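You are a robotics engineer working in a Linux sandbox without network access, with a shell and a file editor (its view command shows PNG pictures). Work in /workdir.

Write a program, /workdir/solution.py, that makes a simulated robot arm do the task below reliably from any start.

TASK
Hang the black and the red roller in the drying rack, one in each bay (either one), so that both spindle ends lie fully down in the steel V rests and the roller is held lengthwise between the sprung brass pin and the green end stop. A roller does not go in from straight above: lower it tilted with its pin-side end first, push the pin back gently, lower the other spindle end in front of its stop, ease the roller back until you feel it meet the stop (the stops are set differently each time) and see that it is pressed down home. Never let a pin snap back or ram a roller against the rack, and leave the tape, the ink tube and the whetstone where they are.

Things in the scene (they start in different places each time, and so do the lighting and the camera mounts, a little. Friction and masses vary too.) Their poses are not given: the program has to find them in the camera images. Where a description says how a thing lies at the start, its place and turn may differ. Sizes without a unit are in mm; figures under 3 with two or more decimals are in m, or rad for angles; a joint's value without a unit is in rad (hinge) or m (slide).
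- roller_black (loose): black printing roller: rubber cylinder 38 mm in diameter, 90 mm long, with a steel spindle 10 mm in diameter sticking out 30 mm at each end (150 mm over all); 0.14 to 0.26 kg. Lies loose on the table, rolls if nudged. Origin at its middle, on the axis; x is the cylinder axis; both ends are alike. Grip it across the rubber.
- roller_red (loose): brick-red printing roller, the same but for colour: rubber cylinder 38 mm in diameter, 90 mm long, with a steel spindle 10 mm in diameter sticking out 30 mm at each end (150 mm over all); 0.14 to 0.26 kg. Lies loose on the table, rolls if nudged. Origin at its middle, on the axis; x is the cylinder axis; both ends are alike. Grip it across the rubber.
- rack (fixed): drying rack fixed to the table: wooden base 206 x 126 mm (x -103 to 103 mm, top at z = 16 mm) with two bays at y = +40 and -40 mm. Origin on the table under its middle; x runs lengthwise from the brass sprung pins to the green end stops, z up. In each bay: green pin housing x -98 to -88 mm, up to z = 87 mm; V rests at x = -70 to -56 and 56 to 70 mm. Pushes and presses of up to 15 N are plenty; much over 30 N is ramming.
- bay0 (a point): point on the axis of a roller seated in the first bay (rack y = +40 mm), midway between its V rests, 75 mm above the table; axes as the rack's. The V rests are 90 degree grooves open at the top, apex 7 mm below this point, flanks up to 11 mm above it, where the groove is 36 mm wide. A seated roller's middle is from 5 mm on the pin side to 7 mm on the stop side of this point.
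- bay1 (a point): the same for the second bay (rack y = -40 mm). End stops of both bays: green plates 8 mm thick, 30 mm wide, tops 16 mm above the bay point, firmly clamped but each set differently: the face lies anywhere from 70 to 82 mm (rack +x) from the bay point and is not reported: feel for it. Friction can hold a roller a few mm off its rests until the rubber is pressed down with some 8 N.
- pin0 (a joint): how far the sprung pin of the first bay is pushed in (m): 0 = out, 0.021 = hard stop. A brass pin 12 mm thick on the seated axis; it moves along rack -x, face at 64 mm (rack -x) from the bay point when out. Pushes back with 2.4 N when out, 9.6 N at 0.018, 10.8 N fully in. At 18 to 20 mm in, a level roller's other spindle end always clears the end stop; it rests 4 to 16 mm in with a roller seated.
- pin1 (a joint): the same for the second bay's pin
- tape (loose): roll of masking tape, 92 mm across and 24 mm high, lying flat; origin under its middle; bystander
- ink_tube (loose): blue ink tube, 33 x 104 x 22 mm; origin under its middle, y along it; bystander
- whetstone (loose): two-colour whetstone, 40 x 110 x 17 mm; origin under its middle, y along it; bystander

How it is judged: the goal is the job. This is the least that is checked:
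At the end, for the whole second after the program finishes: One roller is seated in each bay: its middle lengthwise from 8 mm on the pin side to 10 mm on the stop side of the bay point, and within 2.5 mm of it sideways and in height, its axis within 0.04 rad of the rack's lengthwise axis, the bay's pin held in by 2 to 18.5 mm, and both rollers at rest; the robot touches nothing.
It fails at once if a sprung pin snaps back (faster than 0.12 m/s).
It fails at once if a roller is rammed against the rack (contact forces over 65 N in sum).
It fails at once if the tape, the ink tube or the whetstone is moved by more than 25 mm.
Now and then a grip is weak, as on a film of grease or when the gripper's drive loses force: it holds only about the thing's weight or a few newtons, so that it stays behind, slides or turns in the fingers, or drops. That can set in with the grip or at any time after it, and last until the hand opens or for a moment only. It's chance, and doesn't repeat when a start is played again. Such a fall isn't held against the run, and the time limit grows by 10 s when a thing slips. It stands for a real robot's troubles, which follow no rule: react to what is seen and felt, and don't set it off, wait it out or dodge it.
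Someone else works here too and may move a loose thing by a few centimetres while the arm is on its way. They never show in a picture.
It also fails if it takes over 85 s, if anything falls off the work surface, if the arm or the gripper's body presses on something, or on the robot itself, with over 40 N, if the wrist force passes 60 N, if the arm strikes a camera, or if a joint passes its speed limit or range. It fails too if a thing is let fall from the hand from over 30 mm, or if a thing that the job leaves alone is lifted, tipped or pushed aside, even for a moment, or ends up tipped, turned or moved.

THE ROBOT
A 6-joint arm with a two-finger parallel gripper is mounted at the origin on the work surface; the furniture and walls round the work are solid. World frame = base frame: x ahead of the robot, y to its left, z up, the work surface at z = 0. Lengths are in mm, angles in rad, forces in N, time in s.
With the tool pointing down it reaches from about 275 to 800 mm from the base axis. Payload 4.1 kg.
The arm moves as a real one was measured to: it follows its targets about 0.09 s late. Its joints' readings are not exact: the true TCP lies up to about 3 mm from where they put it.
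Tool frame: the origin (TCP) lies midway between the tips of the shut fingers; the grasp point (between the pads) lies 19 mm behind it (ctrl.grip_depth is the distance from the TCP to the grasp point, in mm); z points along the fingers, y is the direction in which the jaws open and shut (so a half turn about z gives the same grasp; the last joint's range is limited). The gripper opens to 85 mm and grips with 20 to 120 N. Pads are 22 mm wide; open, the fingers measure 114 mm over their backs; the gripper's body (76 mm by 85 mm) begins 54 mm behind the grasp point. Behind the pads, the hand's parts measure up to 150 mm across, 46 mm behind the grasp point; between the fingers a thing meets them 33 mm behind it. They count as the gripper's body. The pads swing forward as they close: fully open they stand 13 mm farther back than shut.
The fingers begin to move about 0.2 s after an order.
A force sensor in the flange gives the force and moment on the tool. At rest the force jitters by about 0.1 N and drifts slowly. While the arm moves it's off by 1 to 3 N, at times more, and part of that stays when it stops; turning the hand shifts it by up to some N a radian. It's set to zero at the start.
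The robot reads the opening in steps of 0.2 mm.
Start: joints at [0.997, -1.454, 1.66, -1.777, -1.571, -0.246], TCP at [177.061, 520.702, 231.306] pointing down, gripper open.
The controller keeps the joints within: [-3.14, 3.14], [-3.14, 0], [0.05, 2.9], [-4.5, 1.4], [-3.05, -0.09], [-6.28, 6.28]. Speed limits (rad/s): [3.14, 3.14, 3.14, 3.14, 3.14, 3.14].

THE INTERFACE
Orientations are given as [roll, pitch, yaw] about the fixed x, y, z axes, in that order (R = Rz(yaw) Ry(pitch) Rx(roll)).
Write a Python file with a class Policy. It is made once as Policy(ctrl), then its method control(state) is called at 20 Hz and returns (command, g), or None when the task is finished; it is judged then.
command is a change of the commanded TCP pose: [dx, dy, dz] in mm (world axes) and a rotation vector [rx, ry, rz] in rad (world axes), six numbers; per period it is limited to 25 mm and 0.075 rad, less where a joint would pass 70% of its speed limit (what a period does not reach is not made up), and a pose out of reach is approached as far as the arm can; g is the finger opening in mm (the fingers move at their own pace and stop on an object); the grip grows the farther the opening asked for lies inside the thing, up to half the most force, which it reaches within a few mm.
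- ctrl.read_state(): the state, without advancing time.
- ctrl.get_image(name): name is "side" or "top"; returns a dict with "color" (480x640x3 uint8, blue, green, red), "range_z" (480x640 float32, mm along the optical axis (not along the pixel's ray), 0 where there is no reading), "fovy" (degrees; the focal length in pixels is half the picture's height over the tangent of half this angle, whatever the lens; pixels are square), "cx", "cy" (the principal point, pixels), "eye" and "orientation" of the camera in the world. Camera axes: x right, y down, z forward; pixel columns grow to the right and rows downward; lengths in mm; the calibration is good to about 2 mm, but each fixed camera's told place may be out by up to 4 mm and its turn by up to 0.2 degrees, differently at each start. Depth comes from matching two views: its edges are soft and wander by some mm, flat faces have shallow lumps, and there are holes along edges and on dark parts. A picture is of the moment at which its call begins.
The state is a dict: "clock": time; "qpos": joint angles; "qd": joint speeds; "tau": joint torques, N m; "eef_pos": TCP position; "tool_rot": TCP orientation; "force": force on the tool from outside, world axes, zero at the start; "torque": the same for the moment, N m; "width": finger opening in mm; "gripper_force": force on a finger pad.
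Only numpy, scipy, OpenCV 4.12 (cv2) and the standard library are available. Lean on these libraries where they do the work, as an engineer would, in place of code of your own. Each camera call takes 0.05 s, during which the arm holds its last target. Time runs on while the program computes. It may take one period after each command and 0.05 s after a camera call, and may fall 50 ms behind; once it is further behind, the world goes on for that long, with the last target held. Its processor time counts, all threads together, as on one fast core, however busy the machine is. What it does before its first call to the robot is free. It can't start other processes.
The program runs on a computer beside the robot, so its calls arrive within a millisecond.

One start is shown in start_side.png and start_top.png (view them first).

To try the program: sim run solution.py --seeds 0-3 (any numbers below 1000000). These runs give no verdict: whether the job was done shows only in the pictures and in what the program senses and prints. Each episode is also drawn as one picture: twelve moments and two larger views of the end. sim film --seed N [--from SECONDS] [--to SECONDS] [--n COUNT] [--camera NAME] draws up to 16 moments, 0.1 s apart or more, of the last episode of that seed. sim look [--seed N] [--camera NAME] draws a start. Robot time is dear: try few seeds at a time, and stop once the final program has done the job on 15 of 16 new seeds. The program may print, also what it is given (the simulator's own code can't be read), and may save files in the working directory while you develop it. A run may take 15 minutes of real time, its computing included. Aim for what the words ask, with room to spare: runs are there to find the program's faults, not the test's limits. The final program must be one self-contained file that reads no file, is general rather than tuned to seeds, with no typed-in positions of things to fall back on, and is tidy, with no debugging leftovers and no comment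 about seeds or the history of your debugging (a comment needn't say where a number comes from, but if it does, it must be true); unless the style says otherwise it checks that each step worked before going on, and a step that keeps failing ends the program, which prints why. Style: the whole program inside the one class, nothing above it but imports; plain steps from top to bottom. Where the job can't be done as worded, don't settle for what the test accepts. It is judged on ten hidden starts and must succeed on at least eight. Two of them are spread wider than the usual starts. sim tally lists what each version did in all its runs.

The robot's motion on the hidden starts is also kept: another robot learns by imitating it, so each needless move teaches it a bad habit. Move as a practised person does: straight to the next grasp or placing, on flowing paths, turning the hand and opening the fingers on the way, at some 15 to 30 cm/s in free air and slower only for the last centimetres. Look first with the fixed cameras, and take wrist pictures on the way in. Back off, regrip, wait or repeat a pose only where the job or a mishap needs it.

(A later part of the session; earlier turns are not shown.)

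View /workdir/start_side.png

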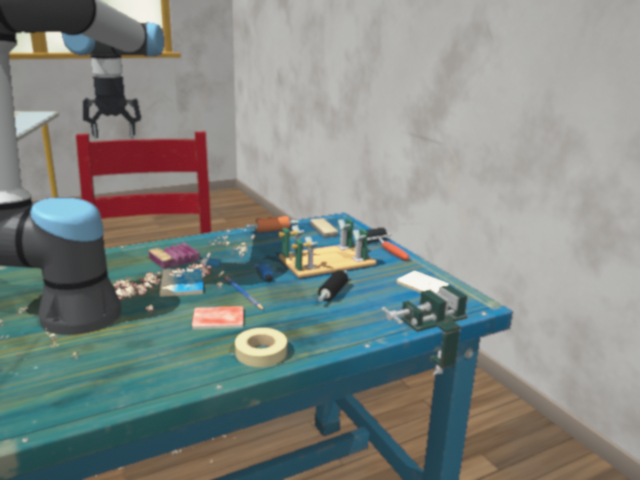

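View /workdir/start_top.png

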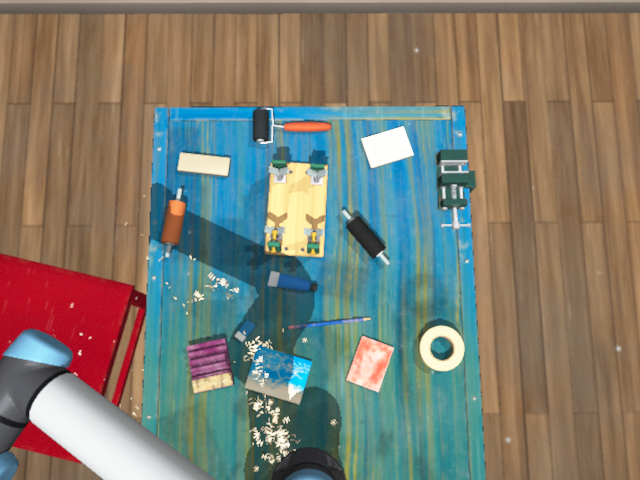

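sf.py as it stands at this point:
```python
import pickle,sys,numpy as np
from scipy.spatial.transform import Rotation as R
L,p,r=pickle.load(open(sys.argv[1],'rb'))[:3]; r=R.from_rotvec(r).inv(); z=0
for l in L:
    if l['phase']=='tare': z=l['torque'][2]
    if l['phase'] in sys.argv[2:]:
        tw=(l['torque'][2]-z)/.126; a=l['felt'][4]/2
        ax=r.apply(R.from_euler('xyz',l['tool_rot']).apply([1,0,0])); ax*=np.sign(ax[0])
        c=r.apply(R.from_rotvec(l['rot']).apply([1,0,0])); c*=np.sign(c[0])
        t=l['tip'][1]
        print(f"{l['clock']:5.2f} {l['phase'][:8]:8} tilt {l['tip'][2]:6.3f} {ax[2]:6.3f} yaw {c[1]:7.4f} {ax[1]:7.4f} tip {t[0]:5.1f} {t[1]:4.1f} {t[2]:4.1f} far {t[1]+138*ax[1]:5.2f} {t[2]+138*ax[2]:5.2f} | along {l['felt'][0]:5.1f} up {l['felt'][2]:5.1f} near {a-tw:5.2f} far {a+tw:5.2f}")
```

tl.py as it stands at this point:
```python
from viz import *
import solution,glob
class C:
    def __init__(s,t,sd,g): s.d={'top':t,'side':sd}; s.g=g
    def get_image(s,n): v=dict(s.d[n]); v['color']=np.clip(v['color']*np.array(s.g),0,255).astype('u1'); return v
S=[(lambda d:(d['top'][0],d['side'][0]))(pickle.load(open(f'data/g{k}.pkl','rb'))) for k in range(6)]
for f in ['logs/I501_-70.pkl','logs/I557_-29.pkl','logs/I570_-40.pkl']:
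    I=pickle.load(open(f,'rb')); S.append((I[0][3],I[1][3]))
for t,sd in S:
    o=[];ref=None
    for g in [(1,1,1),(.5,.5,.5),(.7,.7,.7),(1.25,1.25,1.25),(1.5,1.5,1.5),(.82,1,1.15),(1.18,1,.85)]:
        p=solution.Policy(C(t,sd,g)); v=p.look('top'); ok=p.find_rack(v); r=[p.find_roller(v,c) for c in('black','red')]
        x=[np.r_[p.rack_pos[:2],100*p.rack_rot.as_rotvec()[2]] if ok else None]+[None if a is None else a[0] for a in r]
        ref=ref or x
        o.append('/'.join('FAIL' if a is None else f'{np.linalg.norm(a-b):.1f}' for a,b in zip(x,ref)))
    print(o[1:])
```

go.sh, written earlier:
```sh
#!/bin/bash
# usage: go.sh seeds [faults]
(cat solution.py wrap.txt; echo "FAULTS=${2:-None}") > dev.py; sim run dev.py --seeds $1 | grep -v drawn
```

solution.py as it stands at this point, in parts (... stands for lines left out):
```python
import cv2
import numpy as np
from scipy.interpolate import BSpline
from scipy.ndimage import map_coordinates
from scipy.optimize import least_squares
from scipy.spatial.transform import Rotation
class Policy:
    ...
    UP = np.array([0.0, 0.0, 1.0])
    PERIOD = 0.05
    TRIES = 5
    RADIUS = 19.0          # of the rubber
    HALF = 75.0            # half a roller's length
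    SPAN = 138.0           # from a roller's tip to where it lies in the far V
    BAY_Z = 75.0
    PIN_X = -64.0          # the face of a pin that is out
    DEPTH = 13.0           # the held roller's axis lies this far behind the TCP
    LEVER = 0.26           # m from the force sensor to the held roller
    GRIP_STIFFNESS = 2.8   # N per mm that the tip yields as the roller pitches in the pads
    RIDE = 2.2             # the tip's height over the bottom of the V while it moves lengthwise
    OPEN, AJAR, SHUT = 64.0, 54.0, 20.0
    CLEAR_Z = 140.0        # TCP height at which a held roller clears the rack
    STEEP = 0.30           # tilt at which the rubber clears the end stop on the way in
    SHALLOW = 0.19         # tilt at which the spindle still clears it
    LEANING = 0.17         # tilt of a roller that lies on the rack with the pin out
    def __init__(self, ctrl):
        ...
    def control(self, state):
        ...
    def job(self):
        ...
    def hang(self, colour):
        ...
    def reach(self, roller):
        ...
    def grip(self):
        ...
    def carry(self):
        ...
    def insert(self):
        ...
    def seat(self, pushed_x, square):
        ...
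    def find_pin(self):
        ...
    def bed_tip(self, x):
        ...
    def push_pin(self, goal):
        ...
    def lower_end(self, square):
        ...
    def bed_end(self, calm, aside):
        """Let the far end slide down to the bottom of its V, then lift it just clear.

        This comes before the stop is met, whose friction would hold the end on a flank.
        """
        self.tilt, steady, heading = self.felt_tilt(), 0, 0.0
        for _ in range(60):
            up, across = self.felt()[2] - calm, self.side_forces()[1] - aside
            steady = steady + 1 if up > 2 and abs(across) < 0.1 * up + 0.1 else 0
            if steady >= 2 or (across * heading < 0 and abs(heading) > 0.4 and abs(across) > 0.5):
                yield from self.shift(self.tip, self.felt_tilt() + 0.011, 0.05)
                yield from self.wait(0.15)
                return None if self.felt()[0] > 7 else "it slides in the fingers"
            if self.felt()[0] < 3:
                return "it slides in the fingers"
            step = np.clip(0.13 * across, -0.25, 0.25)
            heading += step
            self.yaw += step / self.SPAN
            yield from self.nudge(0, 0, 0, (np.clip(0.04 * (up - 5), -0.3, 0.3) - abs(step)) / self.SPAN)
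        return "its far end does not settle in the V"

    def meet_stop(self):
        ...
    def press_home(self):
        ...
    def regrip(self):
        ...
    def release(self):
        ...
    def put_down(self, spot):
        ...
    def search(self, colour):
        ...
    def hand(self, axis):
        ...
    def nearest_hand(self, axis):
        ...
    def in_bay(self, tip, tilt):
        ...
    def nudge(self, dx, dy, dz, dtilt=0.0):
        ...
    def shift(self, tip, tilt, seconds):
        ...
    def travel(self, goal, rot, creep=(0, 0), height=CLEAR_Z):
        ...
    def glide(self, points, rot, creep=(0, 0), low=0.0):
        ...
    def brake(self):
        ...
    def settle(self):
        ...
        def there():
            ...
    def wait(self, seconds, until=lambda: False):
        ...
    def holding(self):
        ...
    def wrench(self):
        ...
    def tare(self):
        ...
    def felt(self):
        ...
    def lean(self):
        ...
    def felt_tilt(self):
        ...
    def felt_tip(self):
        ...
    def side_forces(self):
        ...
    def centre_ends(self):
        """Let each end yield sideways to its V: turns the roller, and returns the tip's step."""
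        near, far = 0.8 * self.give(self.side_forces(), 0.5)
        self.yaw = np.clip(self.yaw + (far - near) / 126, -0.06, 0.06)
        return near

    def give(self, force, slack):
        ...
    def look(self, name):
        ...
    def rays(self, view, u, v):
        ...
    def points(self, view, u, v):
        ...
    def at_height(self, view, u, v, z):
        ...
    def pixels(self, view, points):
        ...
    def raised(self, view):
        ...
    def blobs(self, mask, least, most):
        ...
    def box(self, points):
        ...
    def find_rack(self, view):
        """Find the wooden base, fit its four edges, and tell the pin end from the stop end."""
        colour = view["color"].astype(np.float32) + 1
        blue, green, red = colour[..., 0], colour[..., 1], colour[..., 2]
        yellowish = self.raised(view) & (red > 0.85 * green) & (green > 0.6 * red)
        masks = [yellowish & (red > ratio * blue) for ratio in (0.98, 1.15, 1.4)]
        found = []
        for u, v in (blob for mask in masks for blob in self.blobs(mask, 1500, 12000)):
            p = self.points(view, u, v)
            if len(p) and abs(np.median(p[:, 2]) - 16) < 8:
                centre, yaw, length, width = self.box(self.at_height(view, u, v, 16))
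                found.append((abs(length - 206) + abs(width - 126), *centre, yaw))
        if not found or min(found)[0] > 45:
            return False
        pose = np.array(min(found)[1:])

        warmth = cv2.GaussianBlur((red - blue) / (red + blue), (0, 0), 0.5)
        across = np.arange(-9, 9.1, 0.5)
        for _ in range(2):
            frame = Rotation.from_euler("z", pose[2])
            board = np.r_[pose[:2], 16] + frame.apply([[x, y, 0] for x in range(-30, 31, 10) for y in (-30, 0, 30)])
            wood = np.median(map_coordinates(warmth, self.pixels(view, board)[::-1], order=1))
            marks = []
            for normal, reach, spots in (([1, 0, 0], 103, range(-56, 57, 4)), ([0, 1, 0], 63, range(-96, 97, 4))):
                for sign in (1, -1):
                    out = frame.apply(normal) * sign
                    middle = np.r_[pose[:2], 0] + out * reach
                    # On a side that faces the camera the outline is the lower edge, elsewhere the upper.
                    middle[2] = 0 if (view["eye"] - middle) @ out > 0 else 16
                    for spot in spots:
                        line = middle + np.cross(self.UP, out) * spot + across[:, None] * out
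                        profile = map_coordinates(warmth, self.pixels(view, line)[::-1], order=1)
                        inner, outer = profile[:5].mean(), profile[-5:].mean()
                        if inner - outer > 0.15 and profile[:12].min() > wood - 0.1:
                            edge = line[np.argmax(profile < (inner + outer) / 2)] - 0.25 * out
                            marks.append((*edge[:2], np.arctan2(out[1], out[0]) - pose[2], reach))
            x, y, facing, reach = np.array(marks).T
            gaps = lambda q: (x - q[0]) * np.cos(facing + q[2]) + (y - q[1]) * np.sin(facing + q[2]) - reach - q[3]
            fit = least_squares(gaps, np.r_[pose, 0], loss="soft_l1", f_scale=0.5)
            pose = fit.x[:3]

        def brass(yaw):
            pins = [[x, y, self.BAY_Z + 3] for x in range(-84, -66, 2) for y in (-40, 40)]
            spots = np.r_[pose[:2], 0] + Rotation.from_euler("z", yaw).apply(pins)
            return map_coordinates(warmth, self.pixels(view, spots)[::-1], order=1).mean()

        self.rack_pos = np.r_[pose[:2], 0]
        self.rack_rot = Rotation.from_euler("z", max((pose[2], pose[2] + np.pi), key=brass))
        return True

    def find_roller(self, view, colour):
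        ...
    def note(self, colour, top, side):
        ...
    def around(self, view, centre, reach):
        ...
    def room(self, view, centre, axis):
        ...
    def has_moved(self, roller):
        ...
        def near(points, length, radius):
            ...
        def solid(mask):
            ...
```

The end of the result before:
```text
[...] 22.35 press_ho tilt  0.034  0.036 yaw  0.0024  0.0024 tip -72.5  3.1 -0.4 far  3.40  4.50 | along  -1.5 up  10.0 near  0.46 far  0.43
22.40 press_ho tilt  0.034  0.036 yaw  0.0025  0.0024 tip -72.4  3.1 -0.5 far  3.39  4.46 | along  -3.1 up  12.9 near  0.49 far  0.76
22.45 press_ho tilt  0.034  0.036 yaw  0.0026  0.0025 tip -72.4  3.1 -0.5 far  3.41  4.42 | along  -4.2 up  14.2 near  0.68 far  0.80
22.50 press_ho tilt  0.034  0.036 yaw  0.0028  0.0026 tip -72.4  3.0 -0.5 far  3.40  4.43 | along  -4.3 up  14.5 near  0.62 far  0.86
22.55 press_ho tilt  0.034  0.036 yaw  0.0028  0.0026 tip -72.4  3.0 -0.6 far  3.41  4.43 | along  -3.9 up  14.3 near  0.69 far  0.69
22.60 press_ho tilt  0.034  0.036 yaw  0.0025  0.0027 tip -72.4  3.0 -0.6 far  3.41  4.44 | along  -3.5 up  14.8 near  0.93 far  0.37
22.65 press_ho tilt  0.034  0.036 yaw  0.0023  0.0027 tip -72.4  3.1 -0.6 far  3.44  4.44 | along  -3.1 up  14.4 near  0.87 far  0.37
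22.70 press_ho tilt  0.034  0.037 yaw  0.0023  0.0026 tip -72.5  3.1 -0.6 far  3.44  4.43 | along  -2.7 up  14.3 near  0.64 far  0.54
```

```bash
cd /workdir && python3 sf.py logs/L586_-32.pkl bed_end; python3 - <<'E'
import pickle,cv2,numpy as np
from solution import Policy
from scipy.spatial.transform import Rotation as R
I=pickle.load(open('logs/I586_-32.pkl','rb')); v=I[0][3]; P=Policy(None); P.find_rack(v); p,r=P.rack_pos,P.rack_rot
c=np.round(P.pixels(v,p+[0,0,40])).astype(int); S=7; h=62
im=v['color'][c[1]-h:c[1]+h,c[0]-h:c[0]+h]; f=im.astype(float)+1; w=(f[...,2]-f[...,0])/(f[...,2]+f[...,0])
T=[]
for a in (im,cv2.cvtColor(((w+1)*127).astype('u1'),cv2.COLOR_GRAY2BGR)):
    a=cv2.resize(a,None,fx=S,fy=S,interpolation=cv2.INTER_NEAREST)
    u,ww=P.pixels(v,p+r.apply([[-103,-63,16],[103,-63,16],[103,63,16],[-103,63,16]])); q=(np.c_[u-c[0]+h+.5,ww-c[1]+h+.5]*S-.5).round().astype(np.int32); cv2.polylines(a,[q],True,(0,0,255),1); T.append(a)
cv2.imwrite('pics/a.png',np.hstack(T))
E
```

View /workdir/pics/a.png

```text
10.58 bed_end  tilt  0.017  0.016 yaw  0.0018  0.0001 tip -84.2  3.3  0.7 far  3.27  3.01 | along   5.2 up   9.0 near -1.56 far  3.18
10.63 bed_end  tilt  0.017  0.011 yaw  0.0036  0.0005 tip -84.0  3.3  1.0 far  3.41  2.54 | along   4.9 up   9.1 near -1.99 far  4.44
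10.68 bed_end  tilt  0.014  0.015 yaw  0.0054  0.0015 tip -84.0  3.4  0.8 far  3.56  2.86 | along  10.7 up  -0.7 near -1.94 far  2.54
10.73 bed_end  tilt  0.012  0.018 yaw  0.0059  0.0029 tip -84.1  3.3  0.7 far  3.66  3.21 | along  11.9 up  -1.9 near -1.79 far  0.83
10.78 bed_end  tilt  0.011  0.018 yaw  0.0063  0.0044 tip -84.2  3.3  0.7 far  3.88  3.14 | along  12.3 up  -1.7 near -1.36 far  0.79
10.83 bed_end  tilt  0.010  0.016 yaw  0.0068  0.0054 tip -84.2  3.2  0.7 far  3.97  2.94 | along  11.3 up  -1.0 near -1.47 far  0.88
10.88 bed_end  tilt  0.008  0.015 yaw  0.0074  0.0060 tip -84.2  3.2  0.7 far  4.05  2.77 | along  10.3 up   0.1 near -1.42 far  0.97
10.93 bed_end  tilt  0.007  0.013 yaw  0.0082  0.0065 tip -84.2  3.2  0.8 far  4.12  2.62 | along   9.5 up   1.4 near -1.59 far  1.21
10.98 bed_end  tilt  0.006  0.012 yaw  0.0091  0.0072 tip -84.2  3.2  0.8 far  4.20  2.50 | along   9.3 up   1.8 near -1.56 far  1.21
11.03 bed_end  tilt  0.005  0.011 yaw  0.0100  0.0079 tip -84.2  3.2  0.8 far  4.31  2.38 | along   9.1 up   2.4 near -1.76 far  1.38
11.08 bed_end  tilt  0.005  0.010 yaw  0.0109  0.0087 tip -84.2  3.2  0.8 far  4.41  2.22 | along   8.9 up   2.6 near -1.70 far  1.30
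11.13 bed_end  tilt  0.004  0.009 yaw  0.0118  0.0096 tip -84.2  3.2  0.8 far  4.54  2.09 | along   9.0 up   2.8 near -1.68 far  1.22
11.18 bed_end  tilt  0.003  0.008 yaw  0.0128  0.0105 tip -84.2  3.2  0.8 far  4.68  1.98 | along   9.3 up   2.4 near -1.88 far  1.42
11.23 bed_end  tilt  0.002  0.008 yaw  0.0138  0.0113 tip -84.1  3.2  0.8 far  4.77  1.88 | along   9.7 up   2.0 near -1.93 far  1.37
11.28 bed_end  tilt  0.001  0.007 yaw  0.0147  0.0123 tip -84.1  3.2  0.8 far  4.90  1.77 | along  10.1 up   2.1 near -1.93 far  1.34
11.33 bed_end  tilt  0.000  0.006 yaw  0.0156  0.0133 tip -84.1  3.2  0.9 far  5.03  1.65 | along   9.6 up   2.1 near -1.94 far  1.34
11.38 bed_end  tilt -0.001  0.005 yaw  0.0167  0.0142 tip -84.1  3.2  0.9 far  5.18  1.52 | along   9.4 up   2.1 near -1.99 far  1.42
11.43 bed_end  tilt -0.002  0.004 yaw  0.0177  0.0151 tip -84.1  3.2  0.9 far  5.28  1.38 | along   9.5 up   2.1 near -2.03 far  1.43
11.48 bed_end  tilt -0.003  0.003 yaw  0.0187  0.0161 tip -84.1  3.2  0.9 far  5.41  1.25 | along   9.6 up   2.1 near -2.06 far  1.41
11.53 bed_end  tilt -0.004  0.002 yaw  0.0198  0.0171 tip -84.1  3.2  0.9 far  5.55  1.10 | along   9.7 up   2.1 near -2.16 far  1.49
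11.58 bed_end  tilt -0.005  0.001 yaw  0.0207  0.0182 tip -84.1  3.2  0.9 far  5.69  0.95 | along   9.7 up   2.2 near -2.06 far  1.27
11.63 bed_end  tilt -0.006 -0.000 yaw  0.0216  0.0192 tip -84.1  3.2  0.9 far  5.83  0.85 | along   9.7 up   2.3 near -2.18 far  1.38
11.68 bed_end  tilt -0.007 -0.001 yaw  0.0226  0.0202 tip -84.1  3.2  0.9 far  5.95  0.73 | along  10.1 up   2.4 near -2.16 far  1.31
11.73 bed_end  tilt -0.008 -0.002 yaw  0.0234  0.0211 tip -84.1  3.2  0.9 far  6.08  0.58 | along   9.4 up   2.6 near -2.09 far  1.20
11.78 bed_end  tilt -0.008 -0.003 yaw  0.0241  0.0220 tip -84.1  3.1  0.9 far  6.18  0.47 | along   9.6 up   2.6 near -2.19 far  1.17
11.83 bed_end  tilt -0.009 -0.004 yaw  0.0250  0.0229 tip -84.1  3.1  0.9 far  6.30  0.39 | along   9.7 up   2.7 near -2.29 far  1.25
11.88 bed_end  tilt -0.010 -0.004 yaw  0.0258  0.0237 tip -84.1  3.2  0.9 far  6.43  0.29 | along   9.9 up   2.9 near -2.30 far  1.20
11.93 bed_end  tilt -0.010 -0.005 yaw  0.0265  0.0245 tip -84.1  3.1  0.9 far  6.53  0.19 | along   9.8 up   2.8 near -2.25 far  1.02
11.98 bed_end  tilt -0.011 -0.006 yaw  0.0272  0.0253 tip -84.1  3.1  0.9 far  6.62  0.10 | along   9.9 up   2.5 near -2.36 far  1.10
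12.03 bed_end  tilt -0.011 -0.006 yaw  0.0276  0.0260 tip -84.1  3.1  0.9 far  6.72  0.05 | along   9.5 up   2.5 near -2.21 far  0.79
12.08 bed_end  tilt  0.004 -0.007 yaw  0.0276  0.0267 tip -84.1  3.1  0.9 far  6.80 -0.04 | along  10.0 up   2.7 near -2.42 far  0.99
12.13 bed_end  tilt  0.004 -0.006 yaw  0.0276  0.0271 tip -84.0  3.1  0.9 far  6.81  0.06 | along  10.4 up   0.5 near -2.01 far  0.73
12.18 bed_end  tilt  0.004  0.001 yaw  0.0276  0.0273 tip -84.1  3.1  0.7 far  6.84  0.75 | along  11.3 up  -1.8 near -2.25 far  0.31
12.23 bed_end  tilt  0.004  0.005 yaw  0.0276  0.0274 tip -84.2  3.1  0.7 far  6.87  1.36 | along  11.1 up  -1.9 near -2.54 far  0.45
22.33 bed_end  tilt  0.002  0.002 yaw  0.0314  0.0306 tip -82.1  2.8  0.4 far  7.00  0.70 | along   7.7 up   6.6 near -1.54 far  1.13
22.38 bed_end  tilt  0.003 -0.002 yaw  0.0326  0.0308 tip -82.0  2.8  0.7 far  7.03  0.42 | along   5.8 up   7.5 near -1.65 far  1.72
22.43 bed_end  tilt  0.002  0.001 yaw  0.0328  0.0313 tip -82.0  2.7  0.6 far  7.06  0.76 | along   9.9 up   0.1 near -2.21 far  0.49
22.48 bed_end  tilt  0.000  0.004 yaw  0.0324  0.0320 tip -82.0  2.7  0.5 far  7.14  1.03 | along  10.6 up  -0.3 near -1.98 far -0.08
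22.53 bed_end  tilt -0.001  0.004 yaw  0.0319  0.0324 tip -82.1  2.7  0.5 far  7.18  1.08 | along  10.9 up  -0.3 near -1.84 far -0.15
22.58 bed_end  tilt -0.002  0.004 yaw  0.0313  0.0323 tip -82.1  2.7  0.5 far  7.21  0.99 | along  10.1 up  -0.1 near -1.68 far -0.27
22.63 bed_end  tilt -0.003  0.002 yaw  0.0309  0.0320 tip -82.1  2.8  0.5 far  7.18  0.83 | along  10.2 up   0.1 near -1.36 far -0.11
22.68 bed_end  tilt -0.004  0.001 yaw  0.0310  0.0316 tip -82.1  2.8  0.5 far  7.13  0.70 | along   8.9 up   2.4 near -1.37 far  0.52
22.73 bed_end  tilt -0.004  0.000 yaw  0.0317  0.0312 tip -82.0  2.8  0.6 far  7.06  0.59 | along   8.2 up   3.8 near -1.75 far  1.12
22.78 bed_end  tilt -0.004 -0.001 yaw  0.0325  0.0312 tip -82.0  2.8  0.6 far  7.08  0.53 | along   7.8 up   4.0 near -1.82 far  1.14
22.83 bed_end  tilt -0.004 -0.001 yaw  0.0327  0.0316 tip -82.0  2.8  0.6 far  7.15  0.52 | along   7.8 up   4.5 near -1.61 far  0.62
22.88 bed_end  tilt  0.010 -0.001 yaw  0.0327  0.0321 tip -82.0  2.7  0.6 far  7.18  0.47 | along   8.0 up   3.9 near -1.55 far  0.52
22.93 bed_end  tilt  0.010 -0.000 yaw  0.0327  0.0324 tip -82.0  2.7  0.6 far  7.18  0.62 | along   8.9 up   0.9 near -1.14 far  0.02
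22.98 bed_end  tilt  0.010  0.006 yaw  0.0327  0.0326 tip -82.1  2.7  0.4 far  7.23  1.27 | along   9.9 up  -1.0 near -1.81 far -0.20
23.03 bed_end  tilt  0.010  0.010 yaw  0.0327  0.0326 tip -82.1  2.7  0.4 far  7.21  1.87 | along  11.0 up  -1.2 near -1.99 far -0.02
```

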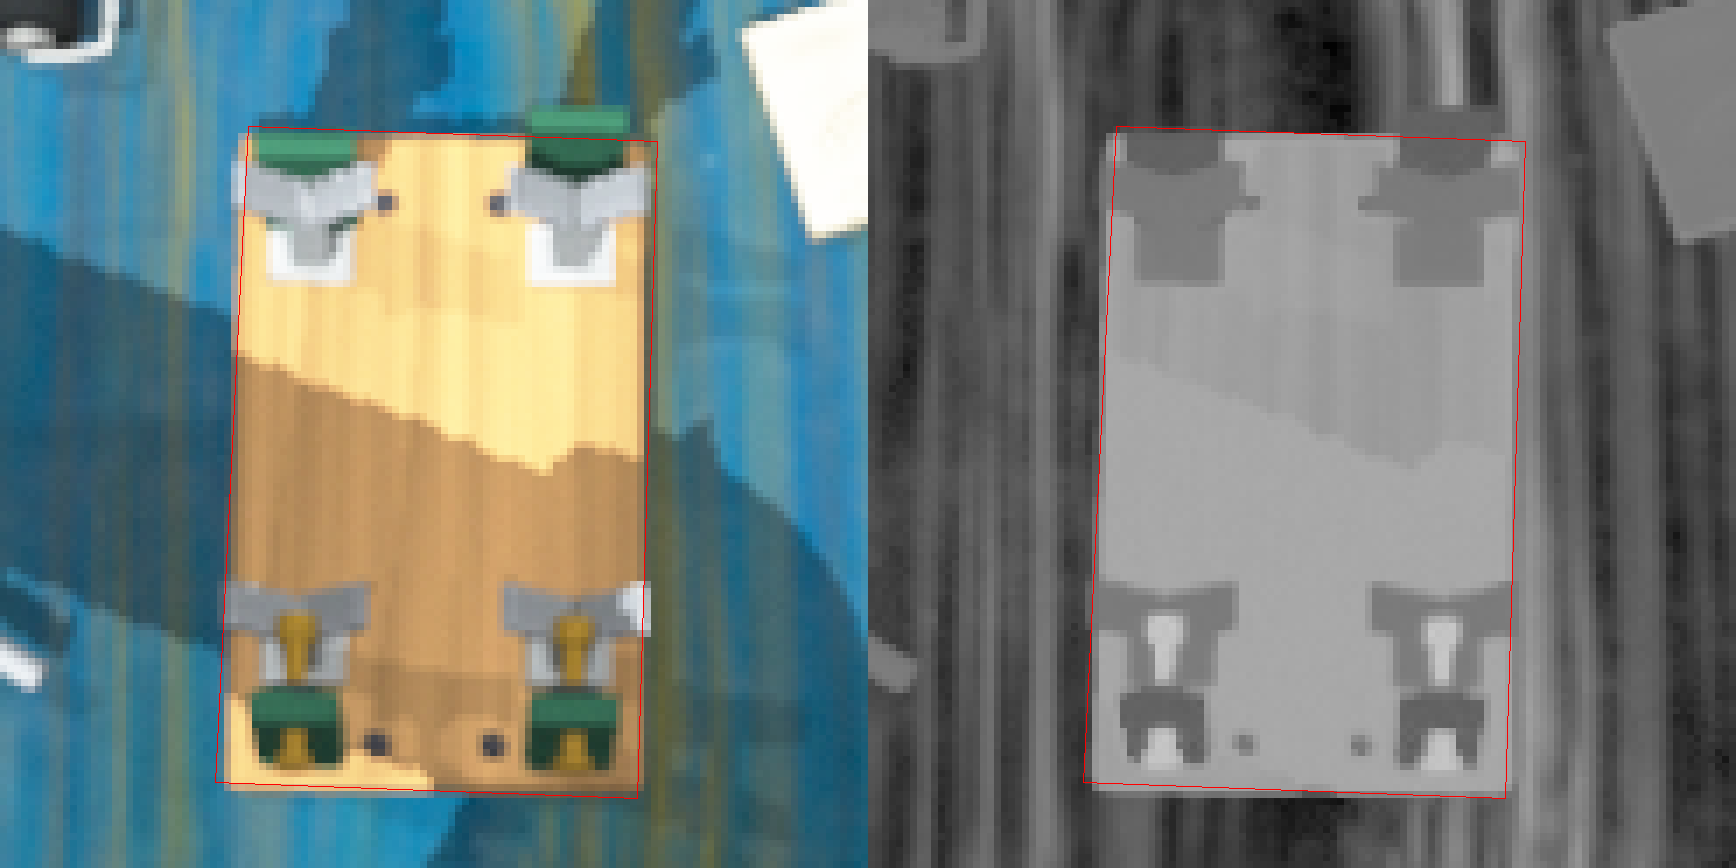

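```bash
cd /workdir && sed 's/^            pose = fit.x\[:3\]/            print(pose.round(3),fit.x.round(3),len(x),fit.status,fit.nfev); print(np.c_[facing,gaps(fit.x)].round(1).T.tolist()); pose = fit.x[:3]/; s/^        pose = np.array(min(found)\[1:\])/        pose = np.array(min(found)[1:]); print(np.round(found,2))/' solution.py > dbg.py && python3 - <<'E'
import pickle,dbg
v=pickle.load(open('logs/I586_-32.pkl','rb'))[0][3]; dbg.Policy(None).find_rack(v)
E
```

```text
[[  9.07 585.   -35.87   3.13]
 [  4.23 585.49 -33.26   3.11]
 [  2.23 585.5  -32.05   3.12]]
[585.5   -32.047   3.12 ] [ 5.85455e+02 -3.18170e+01  3.10500e+00  2.78000e-01] 66 4 6
[[-3.1, -3.1, -3.1, -3.1, -3.1, -3.1, -3.1, -3.1, -4.7, -4.7, -4.7, -4.7, -4.7, -4.7, -4.7, -4.7, -4.7, -4.7, -4.7, -4.7, -4.7, -4.7, -4.7, -4.7, -4.7, -4.7, -4.7, -4.7, -4.7, -4.7, -4.7, -4.7, -4.7, -4.7, -4.7, -4.7, -4.7, -4.7, -4.7, -4.7, -4.7, -1.6, -1.6, -1.6, -1.6, -1.6, -1.6, -1.6, -1.6, -1.6, -1.6, -1.6, -1.6, -1.6, -1.6, -1.6, -1.6, -1.6, -1.6, -1.6, -1.6, -1.6, -1.6, -1.6, -1.6, -1.6], [0.2, 0.6, 0.5, -0.0, -0.1, -0.2, -0.2, -0.8, 1.1, 0.6, -0.3, -0.4, -0.4, -0.8, -0.8, -0.9, -1.0, -1.0, -1.1, -0.6, -0.7, -0.7, -0.8, -0.4, 0.1, 0.0, 0.5, 0.4, 0.3, 0.3, 0.2, 0.2, 0.1, 0.5, 0.5, -0.1, 0.4, 2.3, 2.7, 2.7, 2.1, 2.0, 1.4, 1.4, 1.3, 1.3, 1.2, 0.7, 0.1, 0.0, -0.0, -0.1, -0.1, -0.2, -0.3, -0.3, -0.4, -0.4, 0.0, -0.1, -0.1, -0.2, -0.2, -0.3, -1.6, -1.7]]
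[585.455 -31.817   3.105] [ 5.85933e+02 -3.18290e+01  3.09800e+00  1.76000e-01] 66 2 5
[[0.0, 0.0, 0.0, -3.1, -3.1, -3.1, -3.1, -3.1, -3.1, -3.1, -4.7, -4.7, -4.7, -4.7, -4.7, -4.7, -4.7, -4.7, -4.7, -4.7, -4.7, -4.7, -4.7, -4.7, -4.7, -4.7, -4.7, -4.7, -4.7, -4.7, -4.7, -4.7, -4.7, -4.7, -4.7, -4.7, -4.7, -4.7, -4.7, -1.6, -1.6, -1.6, -1.6, -1.6, -1.6, -1.6, -1.6, -1.6, -1.6, -1.6, -1.6, -1.6, -1.6, -1.6, -1.6, -1.6, -1.6, -1.6, -1.6, -1.6, -1.6, -1.6, -1.6, -1.6, -1.6, -1.6], [-0.6, -0.6, -1.1, 0.2, 0.2, 0.1, -0.5, -0.5, -1.0, -1.1, 1.3, -1.7, -0.7, -0.7, -0.7, -0.8, -0.8, -0.8, -0.4, -0.4, -0.9, -0.4, 0.0, -0.0, 0.5, 0.4, 0.4, 0.4, 0.3, -0.2, 0.3, 0.8, 0.7, 0.2, 1.7, 2.6, 2.6, 2.6, 2.5, 2.5, 1.9, 1.9, 1.9, 1.8, 1.3, 0.8, 0.7, 0.2, 0.2, 0.2, 0.1, 0.1, 0.1, 0.0, -0.5, -0.5, -0.1, -0.1, -0.1, -0.1, -0.2, -0.2, -0.9, -1.4, -1.4, -2.0]]
```

```bash
cd /workdir && python3 - <<'E'
s=open('solution.py').read()
a=s.index("        warmth = cv2.GaussianBlur("); b=s.index("            x, y, facing, reach = np.array(marks).T")
s=s[:a]+'''        warmth = cv2.GaussianBlur(np.log(red / green) + 0.3 * np.log(red / blue), (0, 0), 0.5)
        across = np.arange(-7, 7.1, 0.5)
        for _ in range(2):
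            frame = Rotation.from_euler("z", pose[2])
            marks = []
            for normal, reach, spots in (([1, 0, 0], 103, range(-18, 19, 3)), ([0, 1, 0], 63, range(-96, 97, 4))):
                for sign in (1, -1):
                    out = frame.apply(normal) * sign
                    middle = np.r_[pose[:2], 0] + out * reach
                    # On a side that faces the camera the outline is the lower edge, elsewhere the upper.
                    middle[2] = 0 if (view["eye"] - middle) @ out > 0 else 16
                    lines = middle + np.outer(spots, np.cross(self.UP, out))[:, None] + np.outer(across, out)
                    profiles = map_coordinates(warmth, self.pixels(view, lines)[::-1], order=1)
                    wood = np.median(profiles[:, 6])
                    for line, profile in zip(lines, profiles):
                        # The edge is where the wood's colour first falls off: the table has warm streaks too.
                        first = np.argmax(profile < wood - 0.2)
                        if first > 6 and profile[first - 6] > wood - 0.08:
                            marks.append((*line[first, :2], np.arctan2(out[1], out[0]) - pose[2], reach))
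'''+s[b:]
s=s.replace("return map_coordinates(warmth, self.pixels(view, spots)[::-1], order=1).mean()","return map_coordinates((red - blue) / (red + blue), self.pixels(view, spots)[::-1], order=1).mean()")
open('solution.py','w').write(s)
E
sed 's/^            pose = fit.x\[:3\]/            pose = fit.x[:3]; _ and print("      ",len(x),fit.x[3].round(2),np.std(gaps(fit.x)).round(2),np.unique(np.cos(facing+.3).round(1),return_counts=True)[1])/' solution.py > dbg.py; sed 's/solution/dbg/g' ty.py > ty2.py; python3 ty2.py; python3 tl.py
```

```text
       107 -0.38 0.42 [13 47 34 13]
logs/I501_-70.pkl [  0.12   -0.    501.422 -70.39    0.124  -0.005 501.734 -70.158] 0.072
       110 -0.27 0.53 [13 49 35 13]
logs/I504_-123.pkl [   0.157   -0.015  503.573 -122.995    0.155   -0.014  503.789 -122.952] 0.063
       104 -0.53 0.4 [13 43 35 13]
logs/I524_32.pkl [ -0.082   0.    524.038  32.126  -0.087   0.005 523.89   32.229] 0.061
       103 -0.17 0.78 [13 41 36 13]
logs/I548_1.pkl [ -0.103   0.01  547.719   1.113  -0.099   0.005 547.666   0.887] 0.066
       102 -0.28 0.72 [13 41 35 13]
logs/I554_0.pkl [ -0.201   0.004 553.725   0.413  -0.202   0.005 553.599   0.344] 0.065
       102 -0.6 0.79 [13 38 38 13]
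logs/I557_-29.pkl [ -0.127   0.007 557.079 -28.801  -0.12   -0.    557.094 -28.737] 0.075
       102 -0.32 0.8 [13 42 37 10]
logs/I560_-0.pkl [ -0.184   0.01  560.448  -0.389  -0.181   0.008 559.639  -0.466] 0.07
       103 -0.27 0.81 [13 42 35 13]
logs/I569_-13.pkl [  0.184   0.006 568.703 -13.338   0.198  -0.008 568.659 -13.156] 0.076
       102 -0.25 0.76 [13 39 37 13]
logs/I570_-40.pkl [ -0.066   0.012 570.069 -39.938  -0.054   0.    570.439 -40.248] 0.069
       102 -0.56 0.69 [13 40 36 13]
logs/I575_-10.pkl [  0.095   0.006 574.871 -10.251   0.102  -0.001 575.011 -10.046] 0.068
       105 -0.24 0.8 [13 42 37 13]
logs/I580_-8.pkl [ -0.2     0.017 579.809  -7.72   -0.19    0.006 579.635  -7.516] 0.07
       104 -1.14 0.34 [13 43 35 13]
logs/I580_41.pkl [ -0.214   0.01  580.277  41.463  -0.216   0.011 580.168  41.581] 0.078
       102 -0.38 0.91 [13 41 35 13]
logs/I581_-21.pkl [ -0.157  -0.    581.005 -21.453  -0.169   0.012 581.195 -21.853] 0.07
       102 -0.64 0.79 [13 39 37 13]
logs/I586_-32.pkl [ -0.038   0.017 586.742 -31.503  -0.017  -0.002 586.898 -31.805] 0.074
       105 -0.86 0.51 [13 41 38 13]
logs/I586_34.pkl [ -0.007   0.008 586.161  33.51   -0.003   0.004 586.299  33.661] 0.086
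       102 -0.64 0.79 [13 39 37 13]
logs/I587_-32.pkl [ -0.038   0.017 586.742 -31.503  -0.017  -0.002 586.898 -31.805] 0.075
       99 -0.65 0.74 [ 9 41 36 13]
logs/I589_-16.pkl [  0.04   -0.004 588.802 -16.281   0.044  -0.008 588.428 -16.054] 0.075
       107 -0.5 0.84 [13 38 43 13]
logs/I592_9.pkl [  0.033   0.006 592.187   8.874   0.035   0.004 592.14    8.791] 0.068
[0.00987881 0.00680078]
['0.0/0.5/0.1', '0.1/0.1/0.1', '0.5/0.6/0.7', '0.6/0.6/FAIL', '0.5/7.5/0.4', '0.0/0.4/0.0']
['0.0/0.1/0.0', '0.1/0.2/0.1', '1.2/0.1/0.1', '0.3/0.5/0.4', '1.4/0.6/0.3', '0.1/0.3/0.1']
['0.0/0.4/0.0', '0.0/0.3/0.0', '0.1/0.1/0.1', '0.4/0.5/0.1', '1.7/FAIL/0.1', '0.1/0.3/0.0']
['0.0/0.5/0.1', '0.0/0.3/0.1', '0.1/0.4/0.1', '0.3/0.4/0.3', '0.1/0.5/0.3', '0.1/0.5/0.2']
['0.0/0.1/0.0', '0.0/0.1/0.1', '0.9/0.2/0.1', '0.2/0.6/FAIL', '1.4/0.4/0.5', '0.0/0.3/0.7']
['0.0/0.1/0.0', '0.0/0.0/0.0', '0.2/0.2/0.2', '0.3/0.1/0.1', '1.0/0.4/0.0', '0.1/0.1/0.1']
['0.0/0.4/0.0', '0.1/0.3/0.0', '0.1/0.3/0.2', '0.2/0.1/FAIL', '0.1/0.4/0.2', '0.0/0.1/0.1']
['0.1/0.2/0.1', '0.0/0.1/0.0', '0.7/0.3/0.0', '0.2/0.2/0.0', '0.9/0.7/0.1', '0.2/0.2/0.2']
['0.0/2.0/0.1', '0.1/0.9/0.0', '0.1/0.4/0.2', '0.1/0.7/0.1', '0.3/1.0/0.1', '0.0/FAIL/0.4']
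```

```bash
cd /workdir && python3 - <<'E'
s=open('solution.py').read()
s=s.replace("""            if self.felt()[0] < 3:
                return "it slides in the fingers"
            step""","""            if self.felt()[0] < 4 and up < 4:
                return "it slides in the fingers"
            step""")
s=s.replace("""            self.yaw += step / self.SPAN
""","""            self.swing_end(step)
""")
s=s.replace("""        self.yaw = np.clip(self.yaw + (far - near) / 126, -0.06, 0.06)
        return near
""","""        self.swing_end(far - near)
        return near

    def swing_end(self, step):
        \"\"\"Move the far end sideways, turning the roller about its tip.\"\"\"
        self.yaw = np.clip(self.yaw + step / self.SPAN, -0.06, 0.06)
""")
s=s.replace("""            x, y, facing, reach = np.array(marks).T
""","""            if len(marks) < 20:
                break
            x, y, facing, reach = np.array(marks).T
""")
s=s.replace("""            up, across = self.felt()[2] - calm, self.side_forces()[1] - aside
            steady = steady + 1 if up > 2 and abs(across) < 0.1 * up + 0.1 else 0
            if steady >= 2 or (across * heading < 0 and abs(heading) > 0.4 and abs(across) > 0.5):
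""","""            up, across = self.felt()[2] - calm, self.side_forces()[1] - aside
            steady = steady + 1 if up > 2 and abs(across) < 0.1 * up + 0.1 else 0
            other_flank = across * heading < 0 and abs(heading) > 0.4 and abs(across) > 0.5
            if steady >= 2 or other_flank:
""")
open('solution.py','w').write(s)
E
awk 'length>120' solution.py
./go.sh 104-105 None 2
./go.sh 0 "{None:dict(ph='push_pin',k=2,g=37.9)}" 2
./go.sh 1 "{None:dict(ph='lower_end',k=14,g=37.9)}" 2
```

```text
seed 104: ran (46.15 s)
  peaks (forces smoothed over 0.04 s; joint_speed as a share of its limit): {'wrist_N': 25.09, 'joint_speed': 0.34}
  printed:
      side 4 0 156 64.0 [413. 174.  19.]
      t=11.9 press None touch -59.8 bed [-1.1  0.5] tip [-70.5  -1.2   1.9] tilt -0.015 felt [-2.8  0.2 15. ] pin 10.7 yaw 0.0059 stop [[-70.8, 5.6], [-70.4, -4.6]]
      side 3 0 570 64.0 [ 423. -203.   19.]
      t=22.6 press None touch -62.7 bed [-1.  -0.3] tip [-76.7  -1.    1.5] tilt -0.017 felt [-2.4  0.  15.2] pin 14.0 yaw 0.0065 stop [[-76.8, 2.1], [-76.6, -6.2]]
    Both rollers hang in the rack.
       touch far [[1.21, 5.24], [0.81, 20.76], [1.35, -0.22], [1.21, 3.69]] 
            near [[1.0, 6.58], [0.68, 21.45], [1.23, -0.8], [1.04, 5.14]]
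       touch far [[2.05, 6.01], [1.57, 21.63], [2.25, 0.12], [2.04, 3.89]] 
            near [[1.38, 6.55], [1.0, 21.77], [1.75, 0.27], [1.39, 5.07]]
    log 581_-22 yaw -0.17
seed 105: ran (53.8 s)
  peaks (forces smoothed over 0.04 s; joint_speed as a share of its limit): {'wrist_N': 25.53, 'joint_speed': 0.39}; upsets: ['roller_black was moved 29 mm at 15.7 s']
  printed:
      side 2 0 66 64.0 [489. 215.  19.]
    Gripping afresh: it slides in the fingers.
      t=14.0 press None touch -61.8 bed [-1.3 -3.6] tip [-68.3  -1.6  -2.4] tilt -0.094 felt [-2.  -1.2 14.8] pin 6.5 yaw 0.0044 stop [[-68.7, 5.4], [-68.3, -2.3]]
      side 116 14 196 64.0 [ 432. -277.   19.]
    The black roller: it has been moved.
      side 1 0 178 64.0 [ 454. -258.   19.]
      t=30.1 press None touch -61.8 bed [-0.9 -0.2] tip [-69.7  -1.1   1.5] tilt -0.017 felt [-2.9  0.7 14.7] pin 7.9 yaw -0.0140 stop [[-69.7, -1.4], [-69.6, -7.1]]
    Both rollers hang in the rack.
       touch far [[1.28, 5.15], [0.85, 21.68], [1.47, 0.49], [1.26, 4.48]] 
            near [[1.04, 7.64], [0.71, 22.07], [1.28, -0.12], [1.09, 4.84]]
       touch far [[1.61, 5.88], [1.07, 21.23], [1.7, 0.28], [1.54, 4.89]] 
            near [[1.82, 6.99], [1.45, 22.11], [2.02, -0.31], [1.87, 4.11]]
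    log 586_34 yaw -0.0
2 run
seed 0: ran (50.55 s)
  peaks (forces smoothed over 0.04 s; joint_speed as a share of its limit): {'wrist_N': 25.28, 'joint_speed': 0.53}
  printed:
      side 2 0 122 64.0 [506. 221.  19.]
      inject {'ph': 'push_pin', 'k': 2, 'g': 37.9, 'on': True, 'done': True, 't': 0} 8.0
    Gripping afresh: it slides in the fingers.
      t=14.1 press None touch -63.9 bed [ 1.9 -0. ] tip [-81.3   1.9   1.2] tilt -0.118 felt [-2.9 -0.3 15. ] pin 17.4 yaw 0.0046 stop [[-81.5, 1.7], [-81.2, -6.5]]
      side 1 0 266 64.0 [ 493. -106.   19.]
      t=26.9 press None touch -65.9 bed [ 1.7 -0.6] tip [-70.5   1.8   0.9] tilt -0.012 felt [-2.8 -1.1 14.6] pin 4.7 yaw 0.0023 stop [[-70.9, 2.7], [-70.4, -3.8]]
    Both rollers hang in the rack.
       touch far [[1.19, 6.04], [0.8, 21.71], [1.42, 0.45], [1.19, 5.26]] 
            near [[1.03, 7.8], [0.64, 22.0], [1.22, -0.42], [1.04, 4.54]]
       touch far [[1.4, 5.61], [0.92, 20.96], [1.51, -0.29], [1.33, 4.37]] 
            near [[1.02, 7.8], [0.71, 21.9], [1.29, -0.02], [1.09, 4.95]]
    log 580_42 yaw -0.22
1 run
seed 1: ran (51.2 s)
  peaks (forces smoothed over 0.04 s; joint_speed as a share of its limit): {'wrist_N': 24.34, 'joint_speed': 0.55}
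  printed:
      side 0 0 144 64.0 [473. 266.  19.]
      inject {'ph': 'lower_end', 'k': 14, 'g': 37.9, 'on': True, 'done': True, 't': 0} 9.25
    Gripping afresh: it slides in the fingers.
      t=15.1 press None touch -63.9 bed [-0.9 -1. ] tip [-71.   -1.3   0.8] tilt 0.026 felt [-2.6  2.1 14.8] pin 7.0 yaw 0.0010 stop [[-71.3, -1.1], [-71.1, -1.5]]
      side 0 0 406 64.0 [ 456. -200.   19.]
      t=27.6 press None touch -61.9 bed [-2.   0.3] tip [-72.3  -1.8   1.7] tilt -0.014 felt [-2.2  1.2 14.7] pin 10.4 yaw 0.0041 stop [[-72.3, 1.4], [-72.2, -4.4]]
    Both rollers hang in the rack.
       touch far [[1.67, 6.06], [1.18, 21.61], [1.9, 0.19], [1.63, 4.64]] 
            near [[1.23, 6.98], [0.83, 21.43], [1.42, -0.53], [1.23, 5.16]]
       touch far [[1.16, 6.28], [0.83, 21.16], [1.4, -0.12], [1.23, 4.76]] 
            near [[0.98, 6.98], [0.68, 21.37], [1.3, 0.19], [1.06, 4.76]]
    log 569_-13 yaw 0.2
1 run
```

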